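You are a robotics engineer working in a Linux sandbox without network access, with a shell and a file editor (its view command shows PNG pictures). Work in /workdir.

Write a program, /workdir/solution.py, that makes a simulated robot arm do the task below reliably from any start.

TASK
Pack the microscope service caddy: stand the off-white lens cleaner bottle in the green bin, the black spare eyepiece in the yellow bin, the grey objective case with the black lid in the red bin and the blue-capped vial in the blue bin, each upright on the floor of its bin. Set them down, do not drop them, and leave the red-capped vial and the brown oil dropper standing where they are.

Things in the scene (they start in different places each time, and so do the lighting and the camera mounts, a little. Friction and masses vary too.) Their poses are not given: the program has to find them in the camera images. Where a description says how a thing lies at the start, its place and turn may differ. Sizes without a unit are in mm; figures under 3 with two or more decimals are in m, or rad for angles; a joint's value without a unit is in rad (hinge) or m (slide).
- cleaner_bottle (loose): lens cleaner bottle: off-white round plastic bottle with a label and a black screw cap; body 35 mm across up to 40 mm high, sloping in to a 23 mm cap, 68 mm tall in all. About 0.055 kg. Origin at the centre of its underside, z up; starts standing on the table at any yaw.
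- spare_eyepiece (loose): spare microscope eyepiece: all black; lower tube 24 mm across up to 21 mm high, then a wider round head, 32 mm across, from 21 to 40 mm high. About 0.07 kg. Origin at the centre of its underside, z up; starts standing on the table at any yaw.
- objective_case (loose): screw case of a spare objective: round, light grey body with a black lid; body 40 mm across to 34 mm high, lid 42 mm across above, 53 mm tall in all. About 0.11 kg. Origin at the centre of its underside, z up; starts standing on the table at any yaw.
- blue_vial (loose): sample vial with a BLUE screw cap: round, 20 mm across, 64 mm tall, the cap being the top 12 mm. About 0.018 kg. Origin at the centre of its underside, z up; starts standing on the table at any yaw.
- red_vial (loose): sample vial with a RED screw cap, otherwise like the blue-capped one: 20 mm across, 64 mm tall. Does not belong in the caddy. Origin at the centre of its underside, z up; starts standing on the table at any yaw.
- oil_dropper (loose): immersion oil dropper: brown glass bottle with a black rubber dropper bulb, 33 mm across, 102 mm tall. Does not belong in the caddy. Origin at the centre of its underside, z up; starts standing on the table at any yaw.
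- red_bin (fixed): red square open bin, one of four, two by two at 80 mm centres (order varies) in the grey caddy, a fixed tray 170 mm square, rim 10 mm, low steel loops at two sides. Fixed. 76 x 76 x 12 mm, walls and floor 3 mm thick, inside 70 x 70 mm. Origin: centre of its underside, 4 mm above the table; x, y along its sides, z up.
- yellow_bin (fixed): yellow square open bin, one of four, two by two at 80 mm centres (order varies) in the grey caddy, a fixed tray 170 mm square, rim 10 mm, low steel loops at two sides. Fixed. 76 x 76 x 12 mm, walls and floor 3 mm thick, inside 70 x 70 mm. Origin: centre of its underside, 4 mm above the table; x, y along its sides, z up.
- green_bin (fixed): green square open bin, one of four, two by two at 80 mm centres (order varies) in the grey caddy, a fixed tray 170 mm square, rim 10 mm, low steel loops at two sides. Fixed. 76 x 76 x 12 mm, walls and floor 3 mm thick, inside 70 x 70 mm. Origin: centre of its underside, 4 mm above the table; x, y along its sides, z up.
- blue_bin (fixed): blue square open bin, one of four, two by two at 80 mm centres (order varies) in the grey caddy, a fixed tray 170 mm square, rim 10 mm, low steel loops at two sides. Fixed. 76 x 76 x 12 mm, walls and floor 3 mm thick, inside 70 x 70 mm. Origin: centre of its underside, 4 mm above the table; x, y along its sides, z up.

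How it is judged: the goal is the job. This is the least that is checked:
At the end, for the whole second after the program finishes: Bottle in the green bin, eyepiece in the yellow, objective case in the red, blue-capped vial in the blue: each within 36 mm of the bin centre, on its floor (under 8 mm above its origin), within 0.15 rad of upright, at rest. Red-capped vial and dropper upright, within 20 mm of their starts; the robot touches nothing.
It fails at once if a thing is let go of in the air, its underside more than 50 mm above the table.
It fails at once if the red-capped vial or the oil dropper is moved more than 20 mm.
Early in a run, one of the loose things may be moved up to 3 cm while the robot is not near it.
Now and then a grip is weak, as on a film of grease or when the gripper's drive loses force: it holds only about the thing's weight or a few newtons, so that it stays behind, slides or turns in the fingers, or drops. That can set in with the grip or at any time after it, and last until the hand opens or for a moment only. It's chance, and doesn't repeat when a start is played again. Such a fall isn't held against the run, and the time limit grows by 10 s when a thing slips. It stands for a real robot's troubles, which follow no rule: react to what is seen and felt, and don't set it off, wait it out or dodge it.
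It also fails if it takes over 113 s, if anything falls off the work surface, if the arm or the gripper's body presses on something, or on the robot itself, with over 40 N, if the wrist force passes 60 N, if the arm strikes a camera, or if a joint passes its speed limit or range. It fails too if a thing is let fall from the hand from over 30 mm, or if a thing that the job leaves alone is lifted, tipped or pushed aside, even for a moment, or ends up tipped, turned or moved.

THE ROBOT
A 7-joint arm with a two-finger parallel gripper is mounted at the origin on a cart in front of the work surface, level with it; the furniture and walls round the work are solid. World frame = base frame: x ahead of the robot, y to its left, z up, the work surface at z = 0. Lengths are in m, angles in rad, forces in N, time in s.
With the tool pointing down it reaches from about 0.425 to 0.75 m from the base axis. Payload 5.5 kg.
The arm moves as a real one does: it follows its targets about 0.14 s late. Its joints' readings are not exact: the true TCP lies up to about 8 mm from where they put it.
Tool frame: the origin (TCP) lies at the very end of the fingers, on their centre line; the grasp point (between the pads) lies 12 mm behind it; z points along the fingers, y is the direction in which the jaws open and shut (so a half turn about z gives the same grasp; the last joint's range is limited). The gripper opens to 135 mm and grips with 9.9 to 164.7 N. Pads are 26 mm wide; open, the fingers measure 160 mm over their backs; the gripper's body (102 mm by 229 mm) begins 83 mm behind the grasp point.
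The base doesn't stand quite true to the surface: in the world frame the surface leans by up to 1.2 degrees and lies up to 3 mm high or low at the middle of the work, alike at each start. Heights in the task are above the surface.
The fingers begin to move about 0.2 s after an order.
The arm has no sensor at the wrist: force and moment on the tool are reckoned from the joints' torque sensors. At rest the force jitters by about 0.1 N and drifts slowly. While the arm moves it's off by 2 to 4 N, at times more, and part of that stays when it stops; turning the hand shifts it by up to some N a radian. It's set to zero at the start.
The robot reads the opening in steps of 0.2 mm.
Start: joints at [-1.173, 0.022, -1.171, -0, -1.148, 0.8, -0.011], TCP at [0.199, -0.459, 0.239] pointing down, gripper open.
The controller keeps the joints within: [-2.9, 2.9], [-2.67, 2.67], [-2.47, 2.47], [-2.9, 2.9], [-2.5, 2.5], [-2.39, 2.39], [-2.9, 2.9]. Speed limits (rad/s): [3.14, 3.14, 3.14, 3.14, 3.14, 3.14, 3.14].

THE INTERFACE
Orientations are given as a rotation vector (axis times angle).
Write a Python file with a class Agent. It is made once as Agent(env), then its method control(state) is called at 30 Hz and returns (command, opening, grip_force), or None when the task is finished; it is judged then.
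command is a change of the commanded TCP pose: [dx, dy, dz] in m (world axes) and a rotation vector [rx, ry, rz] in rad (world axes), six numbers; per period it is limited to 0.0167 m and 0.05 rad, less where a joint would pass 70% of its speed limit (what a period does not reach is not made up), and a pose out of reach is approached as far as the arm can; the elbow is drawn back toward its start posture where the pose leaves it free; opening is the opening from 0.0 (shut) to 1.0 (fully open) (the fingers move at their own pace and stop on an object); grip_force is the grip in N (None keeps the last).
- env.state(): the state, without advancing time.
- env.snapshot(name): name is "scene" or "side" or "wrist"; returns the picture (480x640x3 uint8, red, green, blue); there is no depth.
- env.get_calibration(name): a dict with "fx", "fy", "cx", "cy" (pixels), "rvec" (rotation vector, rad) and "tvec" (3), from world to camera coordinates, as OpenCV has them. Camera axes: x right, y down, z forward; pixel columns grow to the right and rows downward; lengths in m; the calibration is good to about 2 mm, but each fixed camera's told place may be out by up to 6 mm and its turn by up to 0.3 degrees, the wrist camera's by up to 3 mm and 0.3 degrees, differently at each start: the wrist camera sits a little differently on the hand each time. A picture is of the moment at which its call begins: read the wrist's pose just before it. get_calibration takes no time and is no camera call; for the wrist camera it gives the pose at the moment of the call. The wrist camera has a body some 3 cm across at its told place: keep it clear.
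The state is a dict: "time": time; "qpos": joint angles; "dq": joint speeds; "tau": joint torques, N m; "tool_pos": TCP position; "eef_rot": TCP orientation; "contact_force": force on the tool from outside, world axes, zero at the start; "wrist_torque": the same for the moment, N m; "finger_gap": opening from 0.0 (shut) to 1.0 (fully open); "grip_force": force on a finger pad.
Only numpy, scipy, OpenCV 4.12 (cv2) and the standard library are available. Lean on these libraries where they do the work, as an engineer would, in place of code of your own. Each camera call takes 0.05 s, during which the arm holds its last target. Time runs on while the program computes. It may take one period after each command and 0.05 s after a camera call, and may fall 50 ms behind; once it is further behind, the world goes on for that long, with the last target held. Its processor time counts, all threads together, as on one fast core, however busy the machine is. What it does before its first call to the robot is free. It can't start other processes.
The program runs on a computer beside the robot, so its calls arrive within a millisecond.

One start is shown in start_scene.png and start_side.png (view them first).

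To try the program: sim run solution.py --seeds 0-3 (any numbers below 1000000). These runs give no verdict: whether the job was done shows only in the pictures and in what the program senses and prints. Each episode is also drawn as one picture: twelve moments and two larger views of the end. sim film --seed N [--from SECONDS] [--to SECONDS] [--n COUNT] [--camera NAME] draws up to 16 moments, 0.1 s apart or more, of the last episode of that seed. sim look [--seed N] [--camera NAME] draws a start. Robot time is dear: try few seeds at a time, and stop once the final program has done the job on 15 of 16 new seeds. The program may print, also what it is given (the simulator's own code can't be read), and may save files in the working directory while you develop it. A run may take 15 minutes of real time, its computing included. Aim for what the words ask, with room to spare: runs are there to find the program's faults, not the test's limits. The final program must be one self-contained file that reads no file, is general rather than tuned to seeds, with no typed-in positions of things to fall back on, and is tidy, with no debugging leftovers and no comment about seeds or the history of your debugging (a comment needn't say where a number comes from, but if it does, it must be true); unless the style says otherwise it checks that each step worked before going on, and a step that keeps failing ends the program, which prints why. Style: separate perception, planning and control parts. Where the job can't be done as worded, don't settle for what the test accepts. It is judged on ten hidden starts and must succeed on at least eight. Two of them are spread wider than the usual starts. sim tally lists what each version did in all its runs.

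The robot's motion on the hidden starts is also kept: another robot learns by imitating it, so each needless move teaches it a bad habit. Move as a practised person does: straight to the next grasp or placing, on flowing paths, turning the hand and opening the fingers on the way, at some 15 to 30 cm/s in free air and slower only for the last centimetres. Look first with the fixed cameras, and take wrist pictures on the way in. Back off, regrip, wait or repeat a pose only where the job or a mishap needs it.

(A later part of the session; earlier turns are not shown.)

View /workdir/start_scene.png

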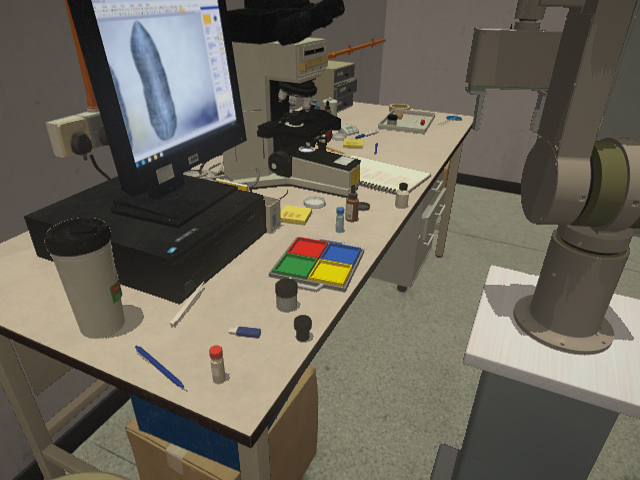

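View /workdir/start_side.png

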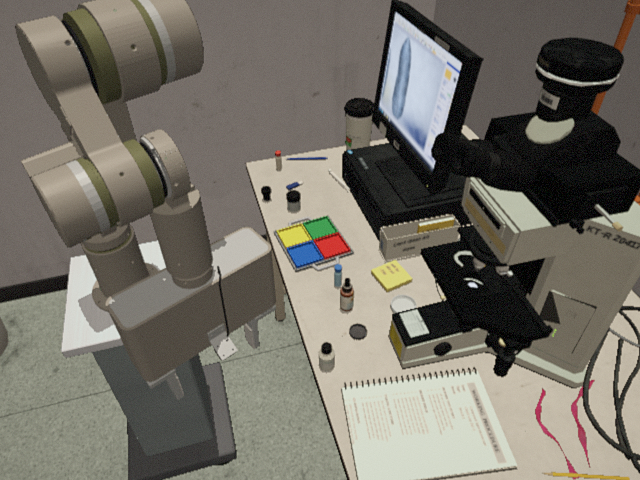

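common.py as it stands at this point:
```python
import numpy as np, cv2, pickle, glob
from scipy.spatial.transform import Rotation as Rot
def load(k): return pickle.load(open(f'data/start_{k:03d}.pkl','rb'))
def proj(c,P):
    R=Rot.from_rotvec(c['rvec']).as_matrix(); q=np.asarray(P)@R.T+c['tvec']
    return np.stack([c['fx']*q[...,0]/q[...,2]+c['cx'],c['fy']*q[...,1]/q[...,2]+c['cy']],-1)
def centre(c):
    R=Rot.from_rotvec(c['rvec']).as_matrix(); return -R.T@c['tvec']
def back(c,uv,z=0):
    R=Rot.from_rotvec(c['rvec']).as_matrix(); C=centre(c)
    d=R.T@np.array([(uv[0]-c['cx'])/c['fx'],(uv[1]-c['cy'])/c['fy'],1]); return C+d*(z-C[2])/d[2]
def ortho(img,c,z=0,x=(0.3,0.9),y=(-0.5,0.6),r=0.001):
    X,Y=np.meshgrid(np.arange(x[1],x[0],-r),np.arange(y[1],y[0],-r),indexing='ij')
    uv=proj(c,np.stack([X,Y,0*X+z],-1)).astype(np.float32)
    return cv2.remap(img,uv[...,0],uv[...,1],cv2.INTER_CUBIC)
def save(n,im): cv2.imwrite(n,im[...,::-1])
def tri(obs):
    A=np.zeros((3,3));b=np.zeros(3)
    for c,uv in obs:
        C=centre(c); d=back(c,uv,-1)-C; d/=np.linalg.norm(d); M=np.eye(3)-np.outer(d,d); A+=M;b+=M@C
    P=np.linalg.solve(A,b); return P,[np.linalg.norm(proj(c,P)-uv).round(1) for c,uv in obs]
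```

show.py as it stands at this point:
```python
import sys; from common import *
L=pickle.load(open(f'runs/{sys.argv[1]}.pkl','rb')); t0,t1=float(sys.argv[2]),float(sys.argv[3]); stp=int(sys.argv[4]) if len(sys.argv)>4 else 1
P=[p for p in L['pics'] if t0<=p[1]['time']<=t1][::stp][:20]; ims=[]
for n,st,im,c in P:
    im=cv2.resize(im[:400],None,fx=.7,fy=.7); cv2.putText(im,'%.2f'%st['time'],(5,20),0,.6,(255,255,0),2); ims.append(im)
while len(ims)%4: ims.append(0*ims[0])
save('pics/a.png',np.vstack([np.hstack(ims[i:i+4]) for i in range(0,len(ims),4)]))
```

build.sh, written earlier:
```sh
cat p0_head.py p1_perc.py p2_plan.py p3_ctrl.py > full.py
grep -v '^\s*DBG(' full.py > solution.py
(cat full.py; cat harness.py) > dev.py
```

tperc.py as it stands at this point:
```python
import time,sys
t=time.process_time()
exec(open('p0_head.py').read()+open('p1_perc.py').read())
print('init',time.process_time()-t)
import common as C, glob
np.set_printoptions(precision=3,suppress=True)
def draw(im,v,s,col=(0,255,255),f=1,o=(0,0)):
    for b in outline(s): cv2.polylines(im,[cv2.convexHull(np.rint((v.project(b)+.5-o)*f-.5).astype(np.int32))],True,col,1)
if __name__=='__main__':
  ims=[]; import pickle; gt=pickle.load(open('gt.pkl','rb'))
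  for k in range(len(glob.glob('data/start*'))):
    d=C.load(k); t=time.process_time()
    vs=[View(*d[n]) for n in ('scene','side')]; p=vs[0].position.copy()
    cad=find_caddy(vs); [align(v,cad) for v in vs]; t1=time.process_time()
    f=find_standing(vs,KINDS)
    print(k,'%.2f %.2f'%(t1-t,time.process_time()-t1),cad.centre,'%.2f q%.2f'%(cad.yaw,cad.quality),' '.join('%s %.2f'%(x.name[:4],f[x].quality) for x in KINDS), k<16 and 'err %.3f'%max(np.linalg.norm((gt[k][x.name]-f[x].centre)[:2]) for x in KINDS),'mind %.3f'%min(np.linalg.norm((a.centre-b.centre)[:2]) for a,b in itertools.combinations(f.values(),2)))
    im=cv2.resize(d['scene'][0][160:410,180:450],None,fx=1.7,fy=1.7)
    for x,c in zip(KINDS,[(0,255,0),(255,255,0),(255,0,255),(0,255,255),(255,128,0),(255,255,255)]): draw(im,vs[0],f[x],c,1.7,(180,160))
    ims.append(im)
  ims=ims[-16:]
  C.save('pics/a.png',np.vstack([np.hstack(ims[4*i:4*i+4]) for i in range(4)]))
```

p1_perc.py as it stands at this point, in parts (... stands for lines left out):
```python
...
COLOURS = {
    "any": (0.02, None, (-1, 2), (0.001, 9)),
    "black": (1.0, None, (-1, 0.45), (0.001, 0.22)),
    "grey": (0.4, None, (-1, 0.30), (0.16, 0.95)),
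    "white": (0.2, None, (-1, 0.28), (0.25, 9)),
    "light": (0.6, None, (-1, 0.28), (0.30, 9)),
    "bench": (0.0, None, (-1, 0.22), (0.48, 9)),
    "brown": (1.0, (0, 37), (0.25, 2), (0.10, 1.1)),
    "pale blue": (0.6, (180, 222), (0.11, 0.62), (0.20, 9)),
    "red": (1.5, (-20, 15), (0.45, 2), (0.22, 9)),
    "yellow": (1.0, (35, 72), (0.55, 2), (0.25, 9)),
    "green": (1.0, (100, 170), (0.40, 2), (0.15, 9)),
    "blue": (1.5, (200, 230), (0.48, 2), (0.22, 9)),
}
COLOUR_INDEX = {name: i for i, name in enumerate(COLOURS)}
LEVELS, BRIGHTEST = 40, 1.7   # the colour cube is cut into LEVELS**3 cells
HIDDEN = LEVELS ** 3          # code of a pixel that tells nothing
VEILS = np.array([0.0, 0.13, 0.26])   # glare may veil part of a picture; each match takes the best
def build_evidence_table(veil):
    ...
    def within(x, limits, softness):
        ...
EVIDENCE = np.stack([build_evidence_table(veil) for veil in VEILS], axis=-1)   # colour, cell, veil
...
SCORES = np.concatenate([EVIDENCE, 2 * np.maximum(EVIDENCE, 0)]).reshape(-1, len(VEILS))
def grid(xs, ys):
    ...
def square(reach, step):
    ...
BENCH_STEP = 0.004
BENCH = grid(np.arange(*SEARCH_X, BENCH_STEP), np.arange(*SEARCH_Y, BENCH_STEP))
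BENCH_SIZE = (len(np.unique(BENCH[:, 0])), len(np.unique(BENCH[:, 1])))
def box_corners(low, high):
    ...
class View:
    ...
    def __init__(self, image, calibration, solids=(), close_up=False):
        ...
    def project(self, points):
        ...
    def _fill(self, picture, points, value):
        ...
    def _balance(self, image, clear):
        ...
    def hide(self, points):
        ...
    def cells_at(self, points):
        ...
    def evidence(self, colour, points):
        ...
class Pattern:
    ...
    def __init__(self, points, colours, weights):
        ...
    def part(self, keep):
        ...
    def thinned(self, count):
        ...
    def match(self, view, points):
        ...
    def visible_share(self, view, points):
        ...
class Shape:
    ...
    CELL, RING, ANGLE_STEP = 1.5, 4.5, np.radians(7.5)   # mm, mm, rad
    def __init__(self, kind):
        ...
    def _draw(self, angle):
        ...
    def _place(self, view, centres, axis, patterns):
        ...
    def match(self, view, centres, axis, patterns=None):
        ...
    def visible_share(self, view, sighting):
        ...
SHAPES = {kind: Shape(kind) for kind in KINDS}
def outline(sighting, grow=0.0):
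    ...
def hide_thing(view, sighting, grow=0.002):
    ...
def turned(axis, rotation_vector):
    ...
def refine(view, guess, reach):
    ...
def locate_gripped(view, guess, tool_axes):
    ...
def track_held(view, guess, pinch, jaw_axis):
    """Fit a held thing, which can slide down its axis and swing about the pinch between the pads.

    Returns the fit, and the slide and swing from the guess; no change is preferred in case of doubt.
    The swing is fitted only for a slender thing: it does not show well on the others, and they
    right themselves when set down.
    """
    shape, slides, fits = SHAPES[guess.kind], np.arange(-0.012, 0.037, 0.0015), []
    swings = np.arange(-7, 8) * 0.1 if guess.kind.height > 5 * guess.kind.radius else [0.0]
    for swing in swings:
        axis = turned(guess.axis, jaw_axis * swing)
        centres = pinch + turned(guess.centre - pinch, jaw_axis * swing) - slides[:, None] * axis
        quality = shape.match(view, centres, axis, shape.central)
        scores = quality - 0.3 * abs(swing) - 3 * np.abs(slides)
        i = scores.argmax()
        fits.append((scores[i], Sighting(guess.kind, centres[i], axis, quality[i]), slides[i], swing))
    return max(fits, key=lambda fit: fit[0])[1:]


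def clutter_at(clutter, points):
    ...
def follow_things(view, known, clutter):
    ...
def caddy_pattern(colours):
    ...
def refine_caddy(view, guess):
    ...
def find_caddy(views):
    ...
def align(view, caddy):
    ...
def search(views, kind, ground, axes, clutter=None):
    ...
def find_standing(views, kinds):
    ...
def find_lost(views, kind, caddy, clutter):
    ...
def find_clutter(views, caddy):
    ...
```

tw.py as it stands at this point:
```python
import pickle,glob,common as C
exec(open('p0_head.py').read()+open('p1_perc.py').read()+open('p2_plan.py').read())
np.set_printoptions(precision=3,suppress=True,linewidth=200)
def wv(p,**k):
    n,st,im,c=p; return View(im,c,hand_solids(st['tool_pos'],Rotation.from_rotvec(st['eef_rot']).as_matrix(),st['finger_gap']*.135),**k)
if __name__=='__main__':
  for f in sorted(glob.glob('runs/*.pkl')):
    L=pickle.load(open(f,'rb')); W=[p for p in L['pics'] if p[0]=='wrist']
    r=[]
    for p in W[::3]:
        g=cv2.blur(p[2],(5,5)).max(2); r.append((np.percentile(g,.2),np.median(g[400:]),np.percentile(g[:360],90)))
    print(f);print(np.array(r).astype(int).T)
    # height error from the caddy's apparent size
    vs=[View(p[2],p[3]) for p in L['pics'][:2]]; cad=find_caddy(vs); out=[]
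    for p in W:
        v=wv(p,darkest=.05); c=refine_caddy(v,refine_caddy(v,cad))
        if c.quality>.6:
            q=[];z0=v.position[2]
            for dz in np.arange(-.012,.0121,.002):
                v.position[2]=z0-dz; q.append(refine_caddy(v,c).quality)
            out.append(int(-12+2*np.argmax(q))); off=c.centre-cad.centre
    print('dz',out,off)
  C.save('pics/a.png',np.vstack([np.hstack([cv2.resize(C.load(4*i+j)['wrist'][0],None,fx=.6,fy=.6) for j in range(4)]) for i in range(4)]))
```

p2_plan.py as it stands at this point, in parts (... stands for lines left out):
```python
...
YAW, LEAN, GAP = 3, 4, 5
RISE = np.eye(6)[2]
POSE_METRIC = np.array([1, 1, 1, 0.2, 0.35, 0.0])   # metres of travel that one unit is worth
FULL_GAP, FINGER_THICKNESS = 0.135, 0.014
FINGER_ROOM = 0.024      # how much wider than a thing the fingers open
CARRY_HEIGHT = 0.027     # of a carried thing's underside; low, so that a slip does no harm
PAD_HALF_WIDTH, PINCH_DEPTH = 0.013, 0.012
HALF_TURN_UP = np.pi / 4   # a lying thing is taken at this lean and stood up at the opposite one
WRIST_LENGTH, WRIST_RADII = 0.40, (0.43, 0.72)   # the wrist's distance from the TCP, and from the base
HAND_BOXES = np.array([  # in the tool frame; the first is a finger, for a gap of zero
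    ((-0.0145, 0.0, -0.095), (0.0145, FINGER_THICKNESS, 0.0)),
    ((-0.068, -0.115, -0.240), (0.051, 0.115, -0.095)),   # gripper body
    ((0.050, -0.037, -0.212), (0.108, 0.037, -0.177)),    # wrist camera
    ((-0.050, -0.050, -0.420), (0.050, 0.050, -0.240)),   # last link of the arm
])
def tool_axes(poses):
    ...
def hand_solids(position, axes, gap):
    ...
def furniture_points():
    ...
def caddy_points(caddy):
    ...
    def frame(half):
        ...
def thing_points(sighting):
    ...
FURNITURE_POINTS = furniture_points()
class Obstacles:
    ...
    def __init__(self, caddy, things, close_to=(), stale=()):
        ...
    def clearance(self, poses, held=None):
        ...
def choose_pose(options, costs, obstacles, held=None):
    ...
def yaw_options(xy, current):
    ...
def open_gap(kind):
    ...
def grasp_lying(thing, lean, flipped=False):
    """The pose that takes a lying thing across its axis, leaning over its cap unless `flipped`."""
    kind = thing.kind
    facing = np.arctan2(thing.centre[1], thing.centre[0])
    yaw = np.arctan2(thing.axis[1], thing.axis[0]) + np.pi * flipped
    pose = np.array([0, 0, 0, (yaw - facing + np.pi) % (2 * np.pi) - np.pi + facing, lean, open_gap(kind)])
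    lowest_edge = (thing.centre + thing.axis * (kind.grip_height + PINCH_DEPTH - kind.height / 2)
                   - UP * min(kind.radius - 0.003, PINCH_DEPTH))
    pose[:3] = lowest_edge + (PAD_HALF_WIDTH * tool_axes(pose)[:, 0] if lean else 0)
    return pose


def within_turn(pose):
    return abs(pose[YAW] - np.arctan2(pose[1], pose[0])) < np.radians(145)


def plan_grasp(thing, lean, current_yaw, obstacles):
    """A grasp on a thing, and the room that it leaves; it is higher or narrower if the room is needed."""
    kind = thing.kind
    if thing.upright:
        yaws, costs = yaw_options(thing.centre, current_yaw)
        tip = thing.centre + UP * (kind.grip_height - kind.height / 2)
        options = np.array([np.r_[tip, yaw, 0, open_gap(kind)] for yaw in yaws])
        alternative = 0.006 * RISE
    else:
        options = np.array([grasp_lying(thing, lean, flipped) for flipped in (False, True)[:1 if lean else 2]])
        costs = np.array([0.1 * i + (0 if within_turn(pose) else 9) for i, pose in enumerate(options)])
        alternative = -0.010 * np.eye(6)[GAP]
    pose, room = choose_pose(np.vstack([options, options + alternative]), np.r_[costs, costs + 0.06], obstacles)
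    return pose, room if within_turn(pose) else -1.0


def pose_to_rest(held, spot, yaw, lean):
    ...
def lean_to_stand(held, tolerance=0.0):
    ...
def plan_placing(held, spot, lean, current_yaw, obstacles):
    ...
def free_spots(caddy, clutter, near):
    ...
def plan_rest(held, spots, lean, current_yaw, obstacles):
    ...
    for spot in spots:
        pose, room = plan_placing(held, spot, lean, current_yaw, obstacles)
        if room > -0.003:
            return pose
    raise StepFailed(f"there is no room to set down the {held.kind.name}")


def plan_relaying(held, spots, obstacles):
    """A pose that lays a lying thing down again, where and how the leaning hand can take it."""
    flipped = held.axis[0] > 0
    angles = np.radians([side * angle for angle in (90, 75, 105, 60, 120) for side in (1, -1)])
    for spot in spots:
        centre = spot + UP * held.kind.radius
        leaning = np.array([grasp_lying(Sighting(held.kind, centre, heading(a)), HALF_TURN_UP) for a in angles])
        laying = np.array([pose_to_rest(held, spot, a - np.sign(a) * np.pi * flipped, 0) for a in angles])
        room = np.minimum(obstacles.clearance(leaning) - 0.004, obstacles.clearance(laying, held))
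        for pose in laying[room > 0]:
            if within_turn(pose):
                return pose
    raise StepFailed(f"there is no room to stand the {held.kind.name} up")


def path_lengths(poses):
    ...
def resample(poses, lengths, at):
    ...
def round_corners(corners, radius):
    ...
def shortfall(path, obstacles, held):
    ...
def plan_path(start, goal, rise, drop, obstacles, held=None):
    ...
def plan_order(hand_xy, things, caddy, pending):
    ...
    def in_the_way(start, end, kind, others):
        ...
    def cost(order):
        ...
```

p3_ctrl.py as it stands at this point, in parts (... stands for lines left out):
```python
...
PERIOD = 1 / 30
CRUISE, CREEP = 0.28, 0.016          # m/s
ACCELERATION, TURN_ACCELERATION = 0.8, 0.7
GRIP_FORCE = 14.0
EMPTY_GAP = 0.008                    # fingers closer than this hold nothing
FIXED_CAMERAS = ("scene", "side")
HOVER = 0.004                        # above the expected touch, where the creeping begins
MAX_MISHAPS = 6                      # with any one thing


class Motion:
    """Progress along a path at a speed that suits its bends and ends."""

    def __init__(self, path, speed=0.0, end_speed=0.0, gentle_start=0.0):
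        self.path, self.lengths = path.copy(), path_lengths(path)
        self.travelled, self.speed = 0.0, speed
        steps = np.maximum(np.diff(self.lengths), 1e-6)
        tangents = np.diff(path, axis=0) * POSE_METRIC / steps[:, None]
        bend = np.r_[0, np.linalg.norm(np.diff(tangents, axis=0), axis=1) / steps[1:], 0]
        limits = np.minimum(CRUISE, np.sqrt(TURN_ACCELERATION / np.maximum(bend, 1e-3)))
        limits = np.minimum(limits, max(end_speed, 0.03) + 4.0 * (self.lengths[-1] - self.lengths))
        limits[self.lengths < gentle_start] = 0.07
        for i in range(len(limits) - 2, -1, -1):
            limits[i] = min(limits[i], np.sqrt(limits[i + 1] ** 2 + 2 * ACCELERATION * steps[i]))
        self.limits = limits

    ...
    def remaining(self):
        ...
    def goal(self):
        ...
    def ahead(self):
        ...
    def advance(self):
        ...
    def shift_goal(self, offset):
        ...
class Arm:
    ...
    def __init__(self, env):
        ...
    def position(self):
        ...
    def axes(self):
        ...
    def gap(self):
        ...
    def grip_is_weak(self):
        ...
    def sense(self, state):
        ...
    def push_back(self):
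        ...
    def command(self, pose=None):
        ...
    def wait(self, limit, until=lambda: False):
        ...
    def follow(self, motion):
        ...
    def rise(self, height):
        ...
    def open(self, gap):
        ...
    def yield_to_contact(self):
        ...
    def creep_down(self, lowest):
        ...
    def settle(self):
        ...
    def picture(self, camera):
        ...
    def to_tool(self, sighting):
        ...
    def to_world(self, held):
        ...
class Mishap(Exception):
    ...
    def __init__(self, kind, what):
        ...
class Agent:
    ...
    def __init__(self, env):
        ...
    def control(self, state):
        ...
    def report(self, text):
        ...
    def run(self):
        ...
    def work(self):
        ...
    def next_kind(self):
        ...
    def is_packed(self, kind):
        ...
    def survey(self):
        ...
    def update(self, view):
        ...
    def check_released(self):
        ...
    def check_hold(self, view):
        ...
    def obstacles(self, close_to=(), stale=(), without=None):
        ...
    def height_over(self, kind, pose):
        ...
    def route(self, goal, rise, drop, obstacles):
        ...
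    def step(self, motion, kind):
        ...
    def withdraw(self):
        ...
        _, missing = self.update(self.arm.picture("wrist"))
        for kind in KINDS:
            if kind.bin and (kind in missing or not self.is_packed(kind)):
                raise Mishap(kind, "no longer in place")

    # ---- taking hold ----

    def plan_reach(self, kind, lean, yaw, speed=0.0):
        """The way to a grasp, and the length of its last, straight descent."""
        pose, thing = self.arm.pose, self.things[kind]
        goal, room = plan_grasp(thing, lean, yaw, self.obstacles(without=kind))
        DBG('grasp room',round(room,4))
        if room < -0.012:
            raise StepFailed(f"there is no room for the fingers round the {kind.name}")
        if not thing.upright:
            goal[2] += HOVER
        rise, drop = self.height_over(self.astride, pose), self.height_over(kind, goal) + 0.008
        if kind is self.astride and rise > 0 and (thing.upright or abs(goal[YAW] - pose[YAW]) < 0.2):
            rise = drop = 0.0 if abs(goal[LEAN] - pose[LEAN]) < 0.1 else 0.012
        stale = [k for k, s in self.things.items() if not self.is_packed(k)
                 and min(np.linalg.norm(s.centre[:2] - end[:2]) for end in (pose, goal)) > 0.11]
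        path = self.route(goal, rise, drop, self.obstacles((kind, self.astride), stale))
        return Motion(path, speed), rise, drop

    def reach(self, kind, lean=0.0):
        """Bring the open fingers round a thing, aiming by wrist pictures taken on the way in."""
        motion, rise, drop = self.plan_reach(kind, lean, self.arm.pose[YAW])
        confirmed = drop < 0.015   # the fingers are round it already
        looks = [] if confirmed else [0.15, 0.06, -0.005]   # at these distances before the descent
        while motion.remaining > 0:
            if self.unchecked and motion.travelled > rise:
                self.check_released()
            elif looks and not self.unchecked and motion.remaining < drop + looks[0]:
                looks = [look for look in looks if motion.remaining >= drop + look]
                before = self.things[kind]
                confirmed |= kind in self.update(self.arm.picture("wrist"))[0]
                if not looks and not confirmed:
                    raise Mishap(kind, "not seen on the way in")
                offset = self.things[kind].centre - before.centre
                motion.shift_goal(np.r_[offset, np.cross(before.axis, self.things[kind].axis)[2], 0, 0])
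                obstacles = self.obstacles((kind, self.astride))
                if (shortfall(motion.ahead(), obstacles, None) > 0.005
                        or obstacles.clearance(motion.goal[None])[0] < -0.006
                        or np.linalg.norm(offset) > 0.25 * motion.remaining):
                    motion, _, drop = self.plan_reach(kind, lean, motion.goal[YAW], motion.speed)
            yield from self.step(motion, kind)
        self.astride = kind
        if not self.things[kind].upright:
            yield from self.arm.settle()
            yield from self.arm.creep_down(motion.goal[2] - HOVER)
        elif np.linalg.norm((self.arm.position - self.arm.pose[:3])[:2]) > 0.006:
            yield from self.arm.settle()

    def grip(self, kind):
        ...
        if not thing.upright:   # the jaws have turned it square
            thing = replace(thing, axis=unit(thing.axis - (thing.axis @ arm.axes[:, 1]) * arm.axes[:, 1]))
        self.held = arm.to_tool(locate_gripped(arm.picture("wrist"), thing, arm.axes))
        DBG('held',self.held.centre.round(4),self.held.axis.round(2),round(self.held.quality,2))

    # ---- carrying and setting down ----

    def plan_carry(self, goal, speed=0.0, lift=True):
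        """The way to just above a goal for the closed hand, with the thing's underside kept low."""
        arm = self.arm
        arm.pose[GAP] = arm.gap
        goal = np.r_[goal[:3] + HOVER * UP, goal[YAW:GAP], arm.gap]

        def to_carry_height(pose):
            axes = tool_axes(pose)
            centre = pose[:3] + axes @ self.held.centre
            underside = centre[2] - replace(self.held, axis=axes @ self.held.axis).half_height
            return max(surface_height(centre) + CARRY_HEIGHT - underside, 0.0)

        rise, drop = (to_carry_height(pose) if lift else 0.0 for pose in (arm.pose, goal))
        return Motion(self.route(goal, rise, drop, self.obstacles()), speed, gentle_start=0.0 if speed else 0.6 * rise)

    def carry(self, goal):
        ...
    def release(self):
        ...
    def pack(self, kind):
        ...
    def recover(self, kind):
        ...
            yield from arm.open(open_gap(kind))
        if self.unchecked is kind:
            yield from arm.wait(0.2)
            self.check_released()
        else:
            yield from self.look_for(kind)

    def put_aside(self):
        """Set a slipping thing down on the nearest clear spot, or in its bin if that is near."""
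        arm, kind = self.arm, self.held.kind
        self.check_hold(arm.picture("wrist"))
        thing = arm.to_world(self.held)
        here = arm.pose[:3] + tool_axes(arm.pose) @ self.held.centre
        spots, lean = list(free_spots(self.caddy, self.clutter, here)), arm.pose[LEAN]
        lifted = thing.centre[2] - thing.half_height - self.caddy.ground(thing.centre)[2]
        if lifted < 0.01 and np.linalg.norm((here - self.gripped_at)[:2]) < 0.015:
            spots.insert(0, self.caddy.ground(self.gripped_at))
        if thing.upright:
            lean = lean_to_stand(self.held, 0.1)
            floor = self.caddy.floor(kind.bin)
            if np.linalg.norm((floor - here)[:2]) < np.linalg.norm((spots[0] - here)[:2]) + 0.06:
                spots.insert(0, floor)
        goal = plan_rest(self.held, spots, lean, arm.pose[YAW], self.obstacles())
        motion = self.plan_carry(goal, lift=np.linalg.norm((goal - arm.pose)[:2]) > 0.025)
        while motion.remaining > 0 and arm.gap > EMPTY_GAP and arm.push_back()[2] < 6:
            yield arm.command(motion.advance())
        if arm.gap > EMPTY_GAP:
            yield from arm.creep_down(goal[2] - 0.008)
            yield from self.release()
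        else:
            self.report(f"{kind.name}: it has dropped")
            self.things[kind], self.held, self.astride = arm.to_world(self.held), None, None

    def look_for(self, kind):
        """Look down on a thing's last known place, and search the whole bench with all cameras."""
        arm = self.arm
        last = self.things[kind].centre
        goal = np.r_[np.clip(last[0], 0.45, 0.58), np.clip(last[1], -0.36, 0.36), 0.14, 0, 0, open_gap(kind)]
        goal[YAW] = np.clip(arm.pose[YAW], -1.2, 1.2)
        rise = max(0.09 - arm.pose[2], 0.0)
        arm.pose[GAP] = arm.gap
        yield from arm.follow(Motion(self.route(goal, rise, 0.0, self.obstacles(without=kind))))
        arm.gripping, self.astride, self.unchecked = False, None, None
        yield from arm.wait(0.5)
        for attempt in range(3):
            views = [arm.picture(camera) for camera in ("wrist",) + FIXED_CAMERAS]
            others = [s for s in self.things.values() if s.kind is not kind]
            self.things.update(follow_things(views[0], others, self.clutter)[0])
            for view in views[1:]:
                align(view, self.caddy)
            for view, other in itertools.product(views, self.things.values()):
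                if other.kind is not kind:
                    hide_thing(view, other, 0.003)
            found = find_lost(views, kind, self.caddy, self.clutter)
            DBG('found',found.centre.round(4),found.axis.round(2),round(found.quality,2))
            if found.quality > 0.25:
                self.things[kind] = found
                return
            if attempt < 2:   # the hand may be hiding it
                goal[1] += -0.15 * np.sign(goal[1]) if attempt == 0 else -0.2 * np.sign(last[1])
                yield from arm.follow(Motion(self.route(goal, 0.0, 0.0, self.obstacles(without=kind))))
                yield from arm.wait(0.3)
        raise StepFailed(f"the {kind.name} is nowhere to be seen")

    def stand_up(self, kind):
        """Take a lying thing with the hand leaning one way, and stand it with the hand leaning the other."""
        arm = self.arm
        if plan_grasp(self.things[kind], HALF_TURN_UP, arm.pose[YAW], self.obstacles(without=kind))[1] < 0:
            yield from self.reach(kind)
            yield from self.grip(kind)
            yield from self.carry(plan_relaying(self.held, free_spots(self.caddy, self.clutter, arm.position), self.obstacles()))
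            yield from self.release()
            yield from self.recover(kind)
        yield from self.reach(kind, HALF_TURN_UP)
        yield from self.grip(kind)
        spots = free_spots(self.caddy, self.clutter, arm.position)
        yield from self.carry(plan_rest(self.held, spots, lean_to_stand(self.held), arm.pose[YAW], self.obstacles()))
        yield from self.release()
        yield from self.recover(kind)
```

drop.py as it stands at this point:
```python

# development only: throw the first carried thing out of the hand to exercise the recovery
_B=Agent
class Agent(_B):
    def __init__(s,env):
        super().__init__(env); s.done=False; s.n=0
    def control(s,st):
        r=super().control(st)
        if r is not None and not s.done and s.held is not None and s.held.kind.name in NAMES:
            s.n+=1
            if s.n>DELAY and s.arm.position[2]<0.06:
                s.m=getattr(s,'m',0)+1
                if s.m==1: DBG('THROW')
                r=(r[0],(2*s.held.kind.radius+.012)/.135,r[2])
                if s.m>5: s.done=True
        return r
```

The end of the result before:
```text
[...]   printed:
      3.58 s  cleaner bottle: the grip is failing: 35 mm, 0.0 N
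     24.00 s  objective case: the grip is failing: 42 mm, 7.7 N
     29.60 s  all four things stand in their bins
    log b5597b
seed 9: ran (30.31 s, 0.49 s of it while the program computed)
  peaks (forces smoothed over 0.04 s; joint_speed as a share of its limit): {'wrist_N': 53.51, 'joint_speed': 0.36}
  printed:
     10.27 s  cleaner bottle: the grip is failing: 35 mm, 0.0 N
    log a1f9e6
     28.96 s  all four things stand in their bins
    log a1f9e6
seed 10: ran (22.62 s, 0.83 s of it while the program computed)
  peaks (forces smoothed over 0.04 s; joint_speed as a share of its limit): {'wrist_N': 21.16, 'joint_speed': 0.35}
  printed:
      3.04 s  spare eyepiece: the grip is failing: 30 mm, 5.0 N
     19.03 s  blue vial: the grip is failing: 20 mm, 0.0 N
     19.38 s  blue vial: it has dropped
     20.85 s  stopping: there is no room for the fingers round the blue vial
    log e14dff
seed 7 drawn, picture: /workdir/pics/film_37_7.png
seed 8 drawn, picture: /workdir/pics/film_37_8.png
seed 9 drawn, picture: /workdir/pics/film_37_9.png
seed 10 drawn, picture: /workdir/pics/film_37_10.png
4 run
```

```bash
cd /workdir; awk '$1>8.5 && $1<15' runs/a1f9e6.txt | grep -v caddy| cut -c1-170; echo;  awk '$1>17.5' runs/e14dff.txt | cut -c1-170; python3 -c "
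from common import *
L=pickle.load(open('runs/a1f9e6.pkl','rb'))
for s,p in L['log']:
    if 10.1<s['time']<11.9: print('%.2f'%s['time'],s['tool_pos'].round(4),p[:3].round(4),'gap %.1f gf %.1f'%(s['finger_gap']*135,s['grip_force']),s['contact_force'].round(0))
"; python3 show.py a1f9e6 9.5 13; cp pics/a.png pics/b.png; python3 show.py e14dff 18.5 22
```

View /workdir/pics/b.png

View /workdir/pics/a.png

```text
  9.32 grip gap 0.0345 f 14.0 [ 0.0005 -0.0003  0.0008]
  9.32 held [-0.0011 -0.0005 -0.0132] [-0.  0. -1.] 0.91
  9.32 route [ 0.476  0.056  0.036 -0.464  0.     0.034] top 0.051 len 0.440 lack 0.0000
  9.80 hold -0.0000 0.00 q0.92/0.91
  9.80 seen {} 
 10.05 THROW
 10.18 hold -0.0000 0.00 q0.92/0.91
 10.18 seen {} 
 10.27 REPORT cleaner bottle: the grip is failing: 35 mm, 0.0 N
 10.27 hold -0.0000 0.00 q0.92/0.91
 10.27 route [ 0.517  0.357  0.027 -0.154  0.     0.035] top 0.050 len 0.043 lack 0.0000
 10.68 touch 0.0308 cmd 0.0164 [ 0.4  1.1 36.2]
 11.18 released cleaner bottle 0.86 [-0.007   0.0035  0.    ]
 11.18 grasp room 0.0197
 11.18 route [ 0.508  0.355  0.022 -0.188  0.     0.059] top 0.046 len 0.025 lack 0.0000
 12.03 grip gap 0.0345 f 14.0 [-0.0002 -0.001  -0.0006]
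 12.03 held [-0.0012 -0.0004 -0.0146] [ 0. -0. -1.] 0.86
 12.03 route [ 0.476  0.056  0.034 -0.188  0.     0.034] top 0.050 len 0.334 lack 0.0000
 12.52 hold -0.0000 0.00 q0.86/0.86
 12.52 seen {'red vi': (([0.4558, 0.2392]), (0.66))} 
 12.90 hold -0.0000 0.00 q0.90/0.86
 12.90 seen {'red vi': (([0.4568, 0.2402]), (0.8))} 
 13.28 hold 0.0015 0.00 q0.89/0.86
 13.28 seen {'red vi': (([0.4573, 0.2412]), (0.83)), 'spare ': (([0.5789, 0.3907]), (0.85))} 
 13.67 hold 0.0015 0.00 q0.87/0.86
 13.67 seen {'red vi': (([0.4578, 0.2417]), (0.76)), 'object': (([ 0.4859, -0.027 ]), (0.54))} 
 14.78 touch 0.0049 cmd -0.0001 [-2.6  2.3 22.6]

 18.08 grip gap 0.0193 f 14.0 [ 0.0004 -0.0005  0.0009]
 18.08 held [ 0.0012 -0.0055 -0.0051] [-0. -0. -1.] 0.67
 18.08 route [ 0.554 -0.01   0.042 -0.289  0.     0.019] top 0.058 len 0.310 lack 0.0000
 18.57 hold 0.0015 0.00 q0.64/0.67
 18.57 seen {'oil dr': (([0.4464, 0.2822]), (0.49))} 
 18.82 THROW
 18.95 hold 0.0015 0.00 q0.63/0.67
 18.95 seen {'object': (([0.4828, 0.0729]), (0.71)), 'spare ': (([0.5621, 0.0609]), (0.89))} 
 18.95 caddy [-0.0005  0.002 ] -0.025 0.4
 19.03 REPORT blue vial: the grip is failing: 20 mm, 0.0 N
 19.03 hold 0.0015 0.00 q0.65/0.67
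 19.03 route [ 0.601  0.153  0.034 -0.289  0.     0.02 ] top 0.057 len 0.033 lack 0.0000
 19.38 REPORT blue vial: it has dropped
 19.38 route [ 0.58   0.131  0.14  -0.289  0.     0.044] top 0.140 len 0.106 lack 0.0000
 20.85 found [0.6363 0.1339 0.0132] [ 0.88 -0.47  0.  ] 0.52
 20.85 grasp room -0.015
 20.85 REPORT stopping: there is no room for the fingers round the blue vial
10.12 [0.478  0.4028 0.0524] [0.4996 0.3648 0.0497] gap 34.5 gf 14.0 [-2.  3. -1.]
10.15 [0.4825 0.3963 0.0532] [0.5047 0.357  0.0497] gap 34.5 gf 14.0 [-2.  3. -2.]
10.18 [0.4869 0.3891 0.0536] [0.5098 0.3492 0.0498] gap 34.5 gf 14.0 [-0.  3. -1.]
10.27 [0.4976 0.371  0.0539] [0.5099 0.3494 0.0493] gap 35.1 gf 0.0 [ 1. -0. -1.]
10.35 [0.5048 0.3582 0.0538] [0.5102 0.3497 0.0484] gap 44.0 gf 0.0 [ 1. -0. -2.]
10.38 [0.5065 0.3546 0.0534] [0.5107 0.3502 0.0469] gap 45.6 gf 0.0 [ 1. -1. -1.]
10.42 [0.5077 0.3522 0.0529] [0.5113 0.3508 0.045 ] gap 46.2 gf 0.0 [ 0.  0. -2.]
10.45 [0.5088 0.3509 0.0523] [0.512  0.3515 0.0427] gap 46.6 gf 0.0 [-0.  1. -2.]
10.48 [0.5095 0.3503 0.0518] [0.5128 0.3524 0.04  ] gap 46.8 gf 0.0 [-0.  1. -2.]
10.52 [0.5101 0.3501 0.0514] [0.5135 0.3531 0.0377] gap 46.8 gf 0.0 [-1.  2. -2.]
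10.55 [0.5105 0.3502 0.0511] [0.5142 0.3538 0.0357] gap 47.0 gf 0.0 [-1.  1. -1.]
10.58 [0.5108 0.3504 0.0503] [0.5147 0.3543 0.034 ] gap 44.6 gf 0.0 [-2.  2. -0.]
10.62 [0.5112 0.3507 0.0488] [0.5152 0.3548 0.0325] gap 40.1 gf 0.0 [-1.  2. -1.]
10.65 [0.5119 0.3512 0.0471] [0.5156 0.3552 0.0312] gap 34.5 gf 0.0 [-1.  2. -1.]
10.68 [0.5131 0.352  0.0456] [0.5156 0.3552 0.0456] gap 29.6 gf 22.3 [-0.  2. 35.]
10.72 [0.514  0.3525 0.045 ] [0.5156 0.3552 0.0456] gap 29.2 gf 30.8 [-7. -5. 70.]
10.75 [0.5147 0.353  0.0451] [0.5156 0.3552 0.0456] gap 29.2 gf 24.7 [-6. -4. 47.]
10.78 [0.5154 0.3534 0.0456] [0.5156 0.3552 0.0456] gap 29.2 gf 16.9 [-4. -3. 20.]
10.82 [0.5161 0.3539 0.0461] [0.5156 0.3552 0.0456] gap 29.2 gf 12.4 [-2.  2.  4.]
10.85 [0.5165 0.3543 0.0464] [0.5156 0.3552 0.0456] gap 29.0 gf 11.0 [-1.  2. -1.]
10.88 [0.517  0.3545 0.0468] [0.5156 0.3552 0.0456] gap 29.0 gf 11.0 [-1.  2. -2.]
10.92 [0.517  0.3546 0.0472] [0.5156 0.3552 0.0456] gap 29.0 gf 11.0 [-1.  2. -1.]
10.95 [0.5167 0.3543 0.0474] [0.5156 0.3552 0.0456] gap 31.4 gf 0.0 [-1.  2. -1.]
10.98 [0.5164 0.3541 0.0474] [0.5156 0.3552 0.0456] gap 35.9 gf 0.0 [-1.  2. -1.]
11.02 [0.5161 0.354  0.0473] [0.5156 0.3552 0.0456] gap 41.6 gf 0.0 [-1.  2. -1.]
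11.05 [0.516  0.3539 0.0471] [0.5156 0.3552 0.0456] gap 47.6 gf 0.0 [-1.  2. -1.]
11.08 [0.516  0.3539 0.0469] [0.5156 0.3552 0.0456] gap 53.3 gf 0.0 [-1.  2. -1.]
11.12 [0.5159 0.3538 0.0467] [0.5156 0.3552 0.0456] gap 56.2 gf 0.0 [-1.  2. -1.]
11.15 [0.5159 0.3538 0.0465] [0.5156 0.3552 0.0456] gap 57.6 gf 0.0 [-1.  2. -1.]
11.18 [0.5159 0.3538 0.0464] [0.5153 0.3552 0.0447] gap 58.4 gf 0.0 [-1.  2. -1.]
11.27 [0.5158 0.3538 0.0462] [0.5148 0.3552 0.043 ] gap 58.8 gf 0.0 [-1.  2. -1.]
11.30 [0.5158 0.3538 0.0461] [0.5139 0.3552 0.0405] gap 59.0 gf 0.0 [-1.  2. -1.]
11.33 [0.5158 0.3537 0.0459] [0.5129 0.3552 0.0371] gap 59.0 gf 0.0 [-1.  2. -1.]
11.37 [0.5157 0.3537 0.0459] [0.5119 0.3552 0.0341] gap 59.0 gf 0.0 [-1.  2. -1.]
11.40 [0.5158 0.3537 0.0459] [0.5111 0.3552 0.0315] gap 59.0 gf 0.0 [-1.  2.  0.]
11.43 [0.5151 0.3532 0.045 ] [0.5103 0.3552 0.0293] gap 59.0 gf 0.0 [-0.  3.  1.]
11.47 [0.5139 0.3526 0.0429] [0.5097 0.3552 0.0274] gap 59.0 gf 0.0 [-1.  2.  0.]
11.50 [0.513  0.3525 0.0402] [0.5092 0.3552 0.0257] gap 59.0 gf 0.0 [-1.  2. -1.]
11.53 [0.5125 0.3527 0.0373] [0.5087 0.3552 0.0242] gap 59.0 gf 0.0 [-1.  2. -1.]
11.57 [0.5119 0.3529 0.0344] [0.5083 0.3552 0.023 ] gap 59.0 gf 0.0 [-1.  2. -2.]
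11.60 [0.5112 0.3531 0.0318] [0.508  0.3553 0.0219] gap 59.0 gf 0.0 [-1.  1. -1.]
11.63 [0.5104 0.3532 0.0293] [0.508  0.3553 0.0219] gap 59.0 gf 0.0 [-1.  1. -1.]
11.67 [0.5097 0.3533 0.0272] [0.508  0.3553 0.0219] gap 59.0 gf 0.0 [-1.  2. -1.]
11.70 [0.509  0.3534 0.0254] [0.508  0.3553 0.0219] gap 59.0 gf 0.0 [-1.  1. -2.]
11.73 [0.5086 0.3535 0.024 ] [0.508  0.3553 0.0219] gap 59.0 gf 0.0 [-1.  1. -2.]
11.77 [0.5082 0.3536 0.0231] [0.508  0.3553 0.0219] gap 59.0 gf 0.0 [-2.  1. -2.]
11.80 [0.508  0.3537 0.0224] [0.508  0.3553 0.0219] gap 59.0 gf 0.0 [-2.  2. -2.]
11.83 [0.5079 0.3538 0.022 ] [0.508  0.3553 0.0219] gap 59.0 gf 0.0 [-1.  2. -2.]
11.87 [0.5078 0.3539 0.0218] [0.508  0.3553 0.0219] gap 56.8 gf 0.0 [-2.  1. -2.]
```

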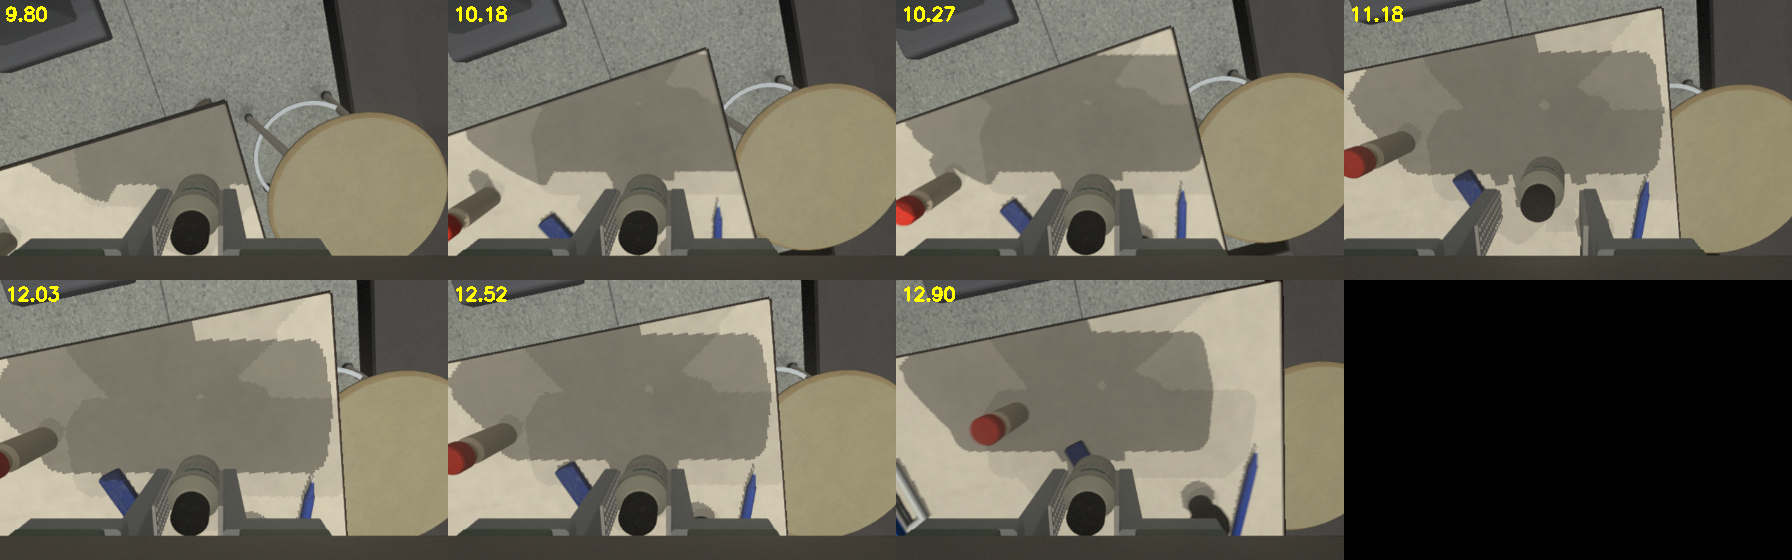

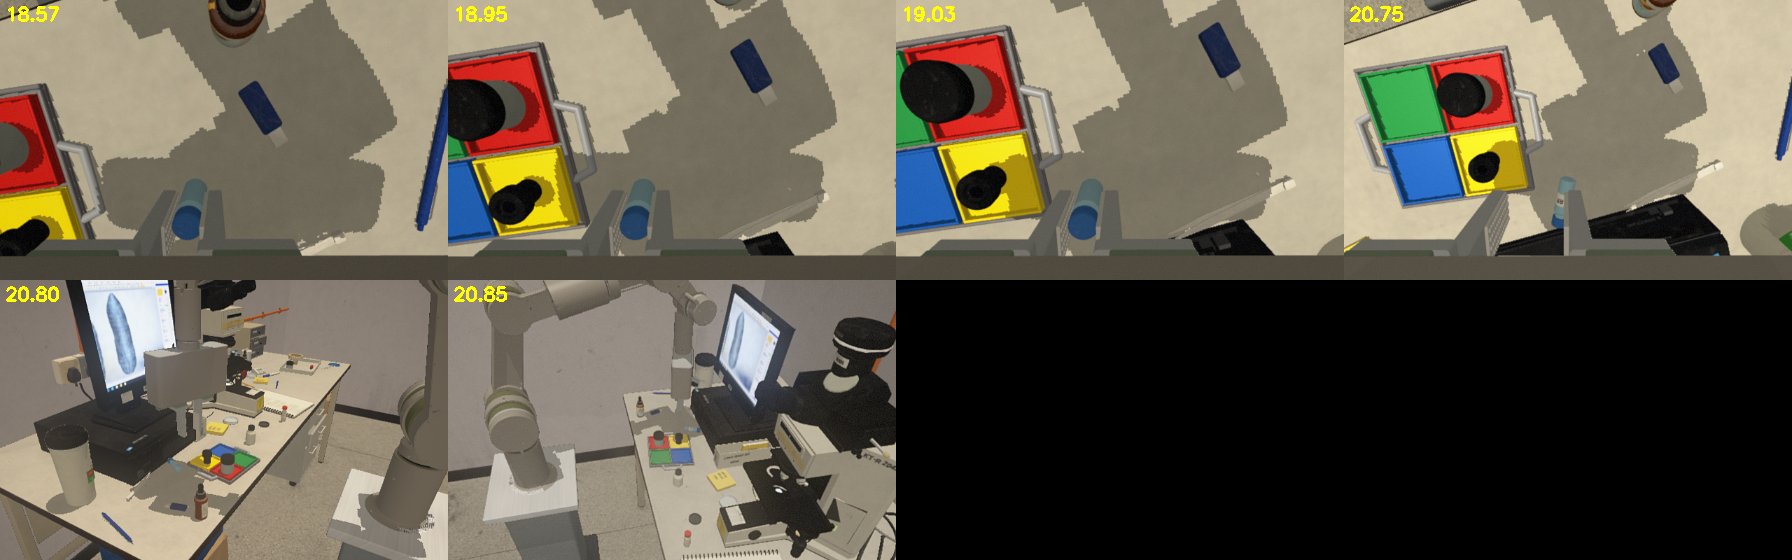

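```bash
cd /workdir; python3 - <<'E'
s=open('p1_perc.py').read()
s=s.replace("np.arange(-0.012, 0.037, 0.0015)","np.arange(-0.012, 0.043, 0.0015)")
open('p1_perc.py','w').write(s)
s=open('p2_plan.py').read()
s=s.replace('''"""The pose that takes a lying thing across its axis, leaning over its cap unless `flipped`."""''','''"""The pose that takes a lying thing across its axis, heading toward its cap unless `flipped`."""''')
s=s.replace("(PAD_HALF_WIDTH * tool_axes(pose)[:, 0] if lean else 0)","np.sign(lean) * PAD_HALF_WIDTH * tool_axes(pose)[:, 0]")
s=s.replace('''def plan_grasp(thing, lean, current_yaw, obstacles):
    """A grasp on a thing, and the room that it leaves; it is higher or narrower if the room is needed."""''','''def plan_grasp(thing, to_stand_up, current_yaw, obstacles):
    """A grasp on a thing, and the room that it leaves; it is higher or narrower if the room is needed."""''')
s=s.replace('''        options = np.array([grasp_lying(thing, lean, flipped) for flipped in (False, True)[:1 if lean else 2]])
        costs = np.array([0.1 * i + (0 if within_turn(pose) else 9) for i, pose in enumerate(options)])
        alternative = -0.010 * np.eye(6)[GAP]''','''        ways = [(HALF_TURN_UP, False)] if to_stand_up else list(itertools.product((0, -0.45, 0.45), (False, True)))
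        options = np.array([grasp_lying(thing, lean, flipped) for lean, flipped in ways])
        costs = np.array([0.4 * abs(lean) + 0.1 * flipped + (0 if within_turn(pose) else 9)
                          for (lean, flipped), pose in zip(ways, options)])
        alternative = np.array([0, 0, min(kind.radius - 0.008, 0.007), 0, 0, -0.010])''')
s=s.replace("def plan_relaying(held, spots, obstacles):","def plan_relaying(held, spots, lean, obstacles):").replace("flipped = held.axis[0] > 0","flipped = held.axis[0] > 0   # the cap points away from the hand's heading").replace("np.pi * flipped, 0) for a","np.pi * flipped, lean) for a")
open('p2_plan.py','w').write(s)
s=open('p3_ctrl.py').read()
s=s.replace("def plan_reach(self, kind, lean, yaw","def plan_reach(self, kind, to_stand_up, yaw").replace("plan_grasp(thing, lean, yaw","plan_grasp(thing, to_stand_up, yaw").replace("def reach(self, kind, lean=0.0)","def reach(self, kind, to_stand_up=False)").replace("plan_reach(kind, lean,","plan_reach(kind, to_stand_up,").replace("plan_grasp(self.things[kind], HALF_TURN_UP,","plan_grasp(self.things[kind], True,").replace("self.reach(kind, HALF_TURN_UP)","self.reach(kind, to_stand_up=True)")
s=s.replace('''            yield from self.carry(plan_relaying(self.held, free_spots(self.caddy, self.clutter, arm.position), self.obstacles()))''','''            spots = free_spots(self.caddy, self.clutter, arm.position)
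            yield from self.carry(plan_relaying(self.held, spots, arm.pose[LEAN], self.obstacles()))''')
i=s.index('    def put_aside'); j=s.index('    def look_for')
s=s[:i]+'''    def plan_put_aside(self):
        """The way to the nearest clear spot for the held thing, or to its bin if that is about as near."""
        arm, held = self.arm, self.held
        here = arm.pose[:3] + tool_axes(arm.pose) @ held.centre
        spots, lean = list(free_spots(self.caddy, self.clutter, here)), arm.pose[LEAN]
        if np.linalg.norm((here - self.gripped_at)[:2]) < 0.015:
            spots.insert(0, self.caddy.ground(self.gripped_at))
        if arm.to_world(held).upright:
            lean = lean_to_stand(held, 0.1)
            floor = self.caddy.floor(held.kind.bin)
            if not spots or np.linalg.norm((floor - here)[:2]) < np.linalg.norm((spots[0] - here)[:2]) + 0.06:
                spots.insert(0, floor)
        goal = plan_rest(held, spots, lean, arm.pose[YAW], self.obstacles())
        return self.plan_carry(goal, lift=np.linalg.norm((goal - arm.pose)[:2]) > 0.025, landing_rate=2.5)

    def put_aside(self):
        """Set a slipping thing down; each time it slides to a narrower part, stop and look again."""
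        arm, kind = self.arm, self.held.kind
        while arm.gap > EMPTY_GAP:
            gap = arm.gap
            self.check_hold(arm.picture("wrist"))
            motion = self.plan_put_aside()
            while motion.remaining > 0 and arm.gap > gap - 0.002 and arm.push_back()[2] < 6:
                yield arm.command(motion.advance())
            if arm.gap > gap - 0.002:
                yield from arm.creep_down(motion.goal[2] - HOVER - 0.008)
                yield from self.release()
                return
            yield arm.yield_to_contact()
            yield from arm.wait(0.2)
        self.report(f"{kind.name}: it has dropped")
        self.things[kind], self.held, self.astride = arm.to_world(self.held), None, None

'''+s[j:]
s=s.replace('''        goal = np.r_[np.clip(last[0], 0.45, 0.58), np.clip(last[1], -0.36, 0.36), 0.14, 0, 0, open_gap(kind)]
        goal[YAW] = np.clip(arm.pose[YAW], -1.2, 1.2)
''','''        yaw = np.clip(arm.pose[YAW], -0.7, 0.7)
        beyond = last + 0.05 * heading(yaw)   # puts the place in front of the fingers in the picture
        goal = np.r_[np.clip(beyond[:2], (0.45, -0.26), (0.60, 0.36)), 0.14, yaw, 0, open_gap(kind)]
''')
s=s.replace("speed=0.0, end_speed=0.0, gentle_start=0.0):","speed=0.0, gentle_start=0.0, landing_rate=4.0):").replace("max(end_speed, 0.03) + 4.0 *","0.03 + landing_rate *")
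s=s.replace("speed=0.0, lift=True):","speed=0.0, lift=True, landing_rate=4.0):").replace('''        return Motion(self.route(goal, rise, drop, self.obstacles()), speed, gentle_start=0.0 if speed else 0.6 * rise)''','''        path = self.route(goal, rise, drop, self.obstacles())
        return Motion(path, speed, 0.0 if speed else 0.6 * rise, landing_rate)''')
open('p3_ctrl.py','w').write(s)
s=open('drop.py').read().replace("+.012)/.135","+.045)/.135")
open('drop.py','w').write(s)
E
sh build.sh; (cat dev.py; echo "NAMES=('blue vial',); DELAY=19"; cat drop.py) > devdrop.py; sim run devdrop.py --seeds 8-11 | tee out.txt
```

```text
seed 8: ran (34.92 s, 0.7 s of it while the program computed)
  peaks (forces smoothed over 0.04 s; joint_speed as a share of its limit): {'wrist_N': 22.91, 'joint_speed': 0.29}
  printed:
      2.85 s  cleaner bottle: the grip is failing: 34 mm, 4.6 N
     11.98 s  blue vial: the grip is failing: 20 mm, 0.0 N
     13.80 s  blue vial: the grip is failing: 21 mm, 0.0 N
     33.57 s  all four things stand in their bins
    log b5597b
seed 9: ran (28.23 s, 0.48 s of it while the program computed)
  peaks (forces smoothed over 0.04 s; joint_speed as a share of its limit): {'wrist_N': 23.54, 'joint_speed': 0.39}
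  printed:
     26.88 s  all four things stand in their bins
    log a1f9e6
seed 10: ran (21.19 s, 0.74 s of it while the program computed)
  peaks (forces smoothed over 0.04 s; joint_speed as a share of its limit): {'wrist_N': 21.22, 'joint_speed': 0.21}
  printed:
     15.89 s  blue vial: the grip is failing: 20 mm, 0.0 N
     17.94 s  blue vial: not where it was let go of
     19.49 s  stopping: there is no room for the fingers round the blue vial
    log e14dff
seed 11: ran (23.48 s, 0.12 s of it while the program computed)
  peaks (forces smoothed over 0.04 s; joint_speed as a share of its limit): {'wrist_N': 22.75, 'joint_speed': 0.42}
  printed:
     22.13 s  all four things stand in their bins
    log 4aa081
seed 8 drawn, picture: /workdir/pics/film_41_8.png
seed 9 drawn, picture: /workdir/pics/film_41_9.png
seed 10 drawn, picture: /workdir/pics/film_41_10.png
seed 11 drawn, picture: /workdir/pics/film_41_11.png
4 run
```

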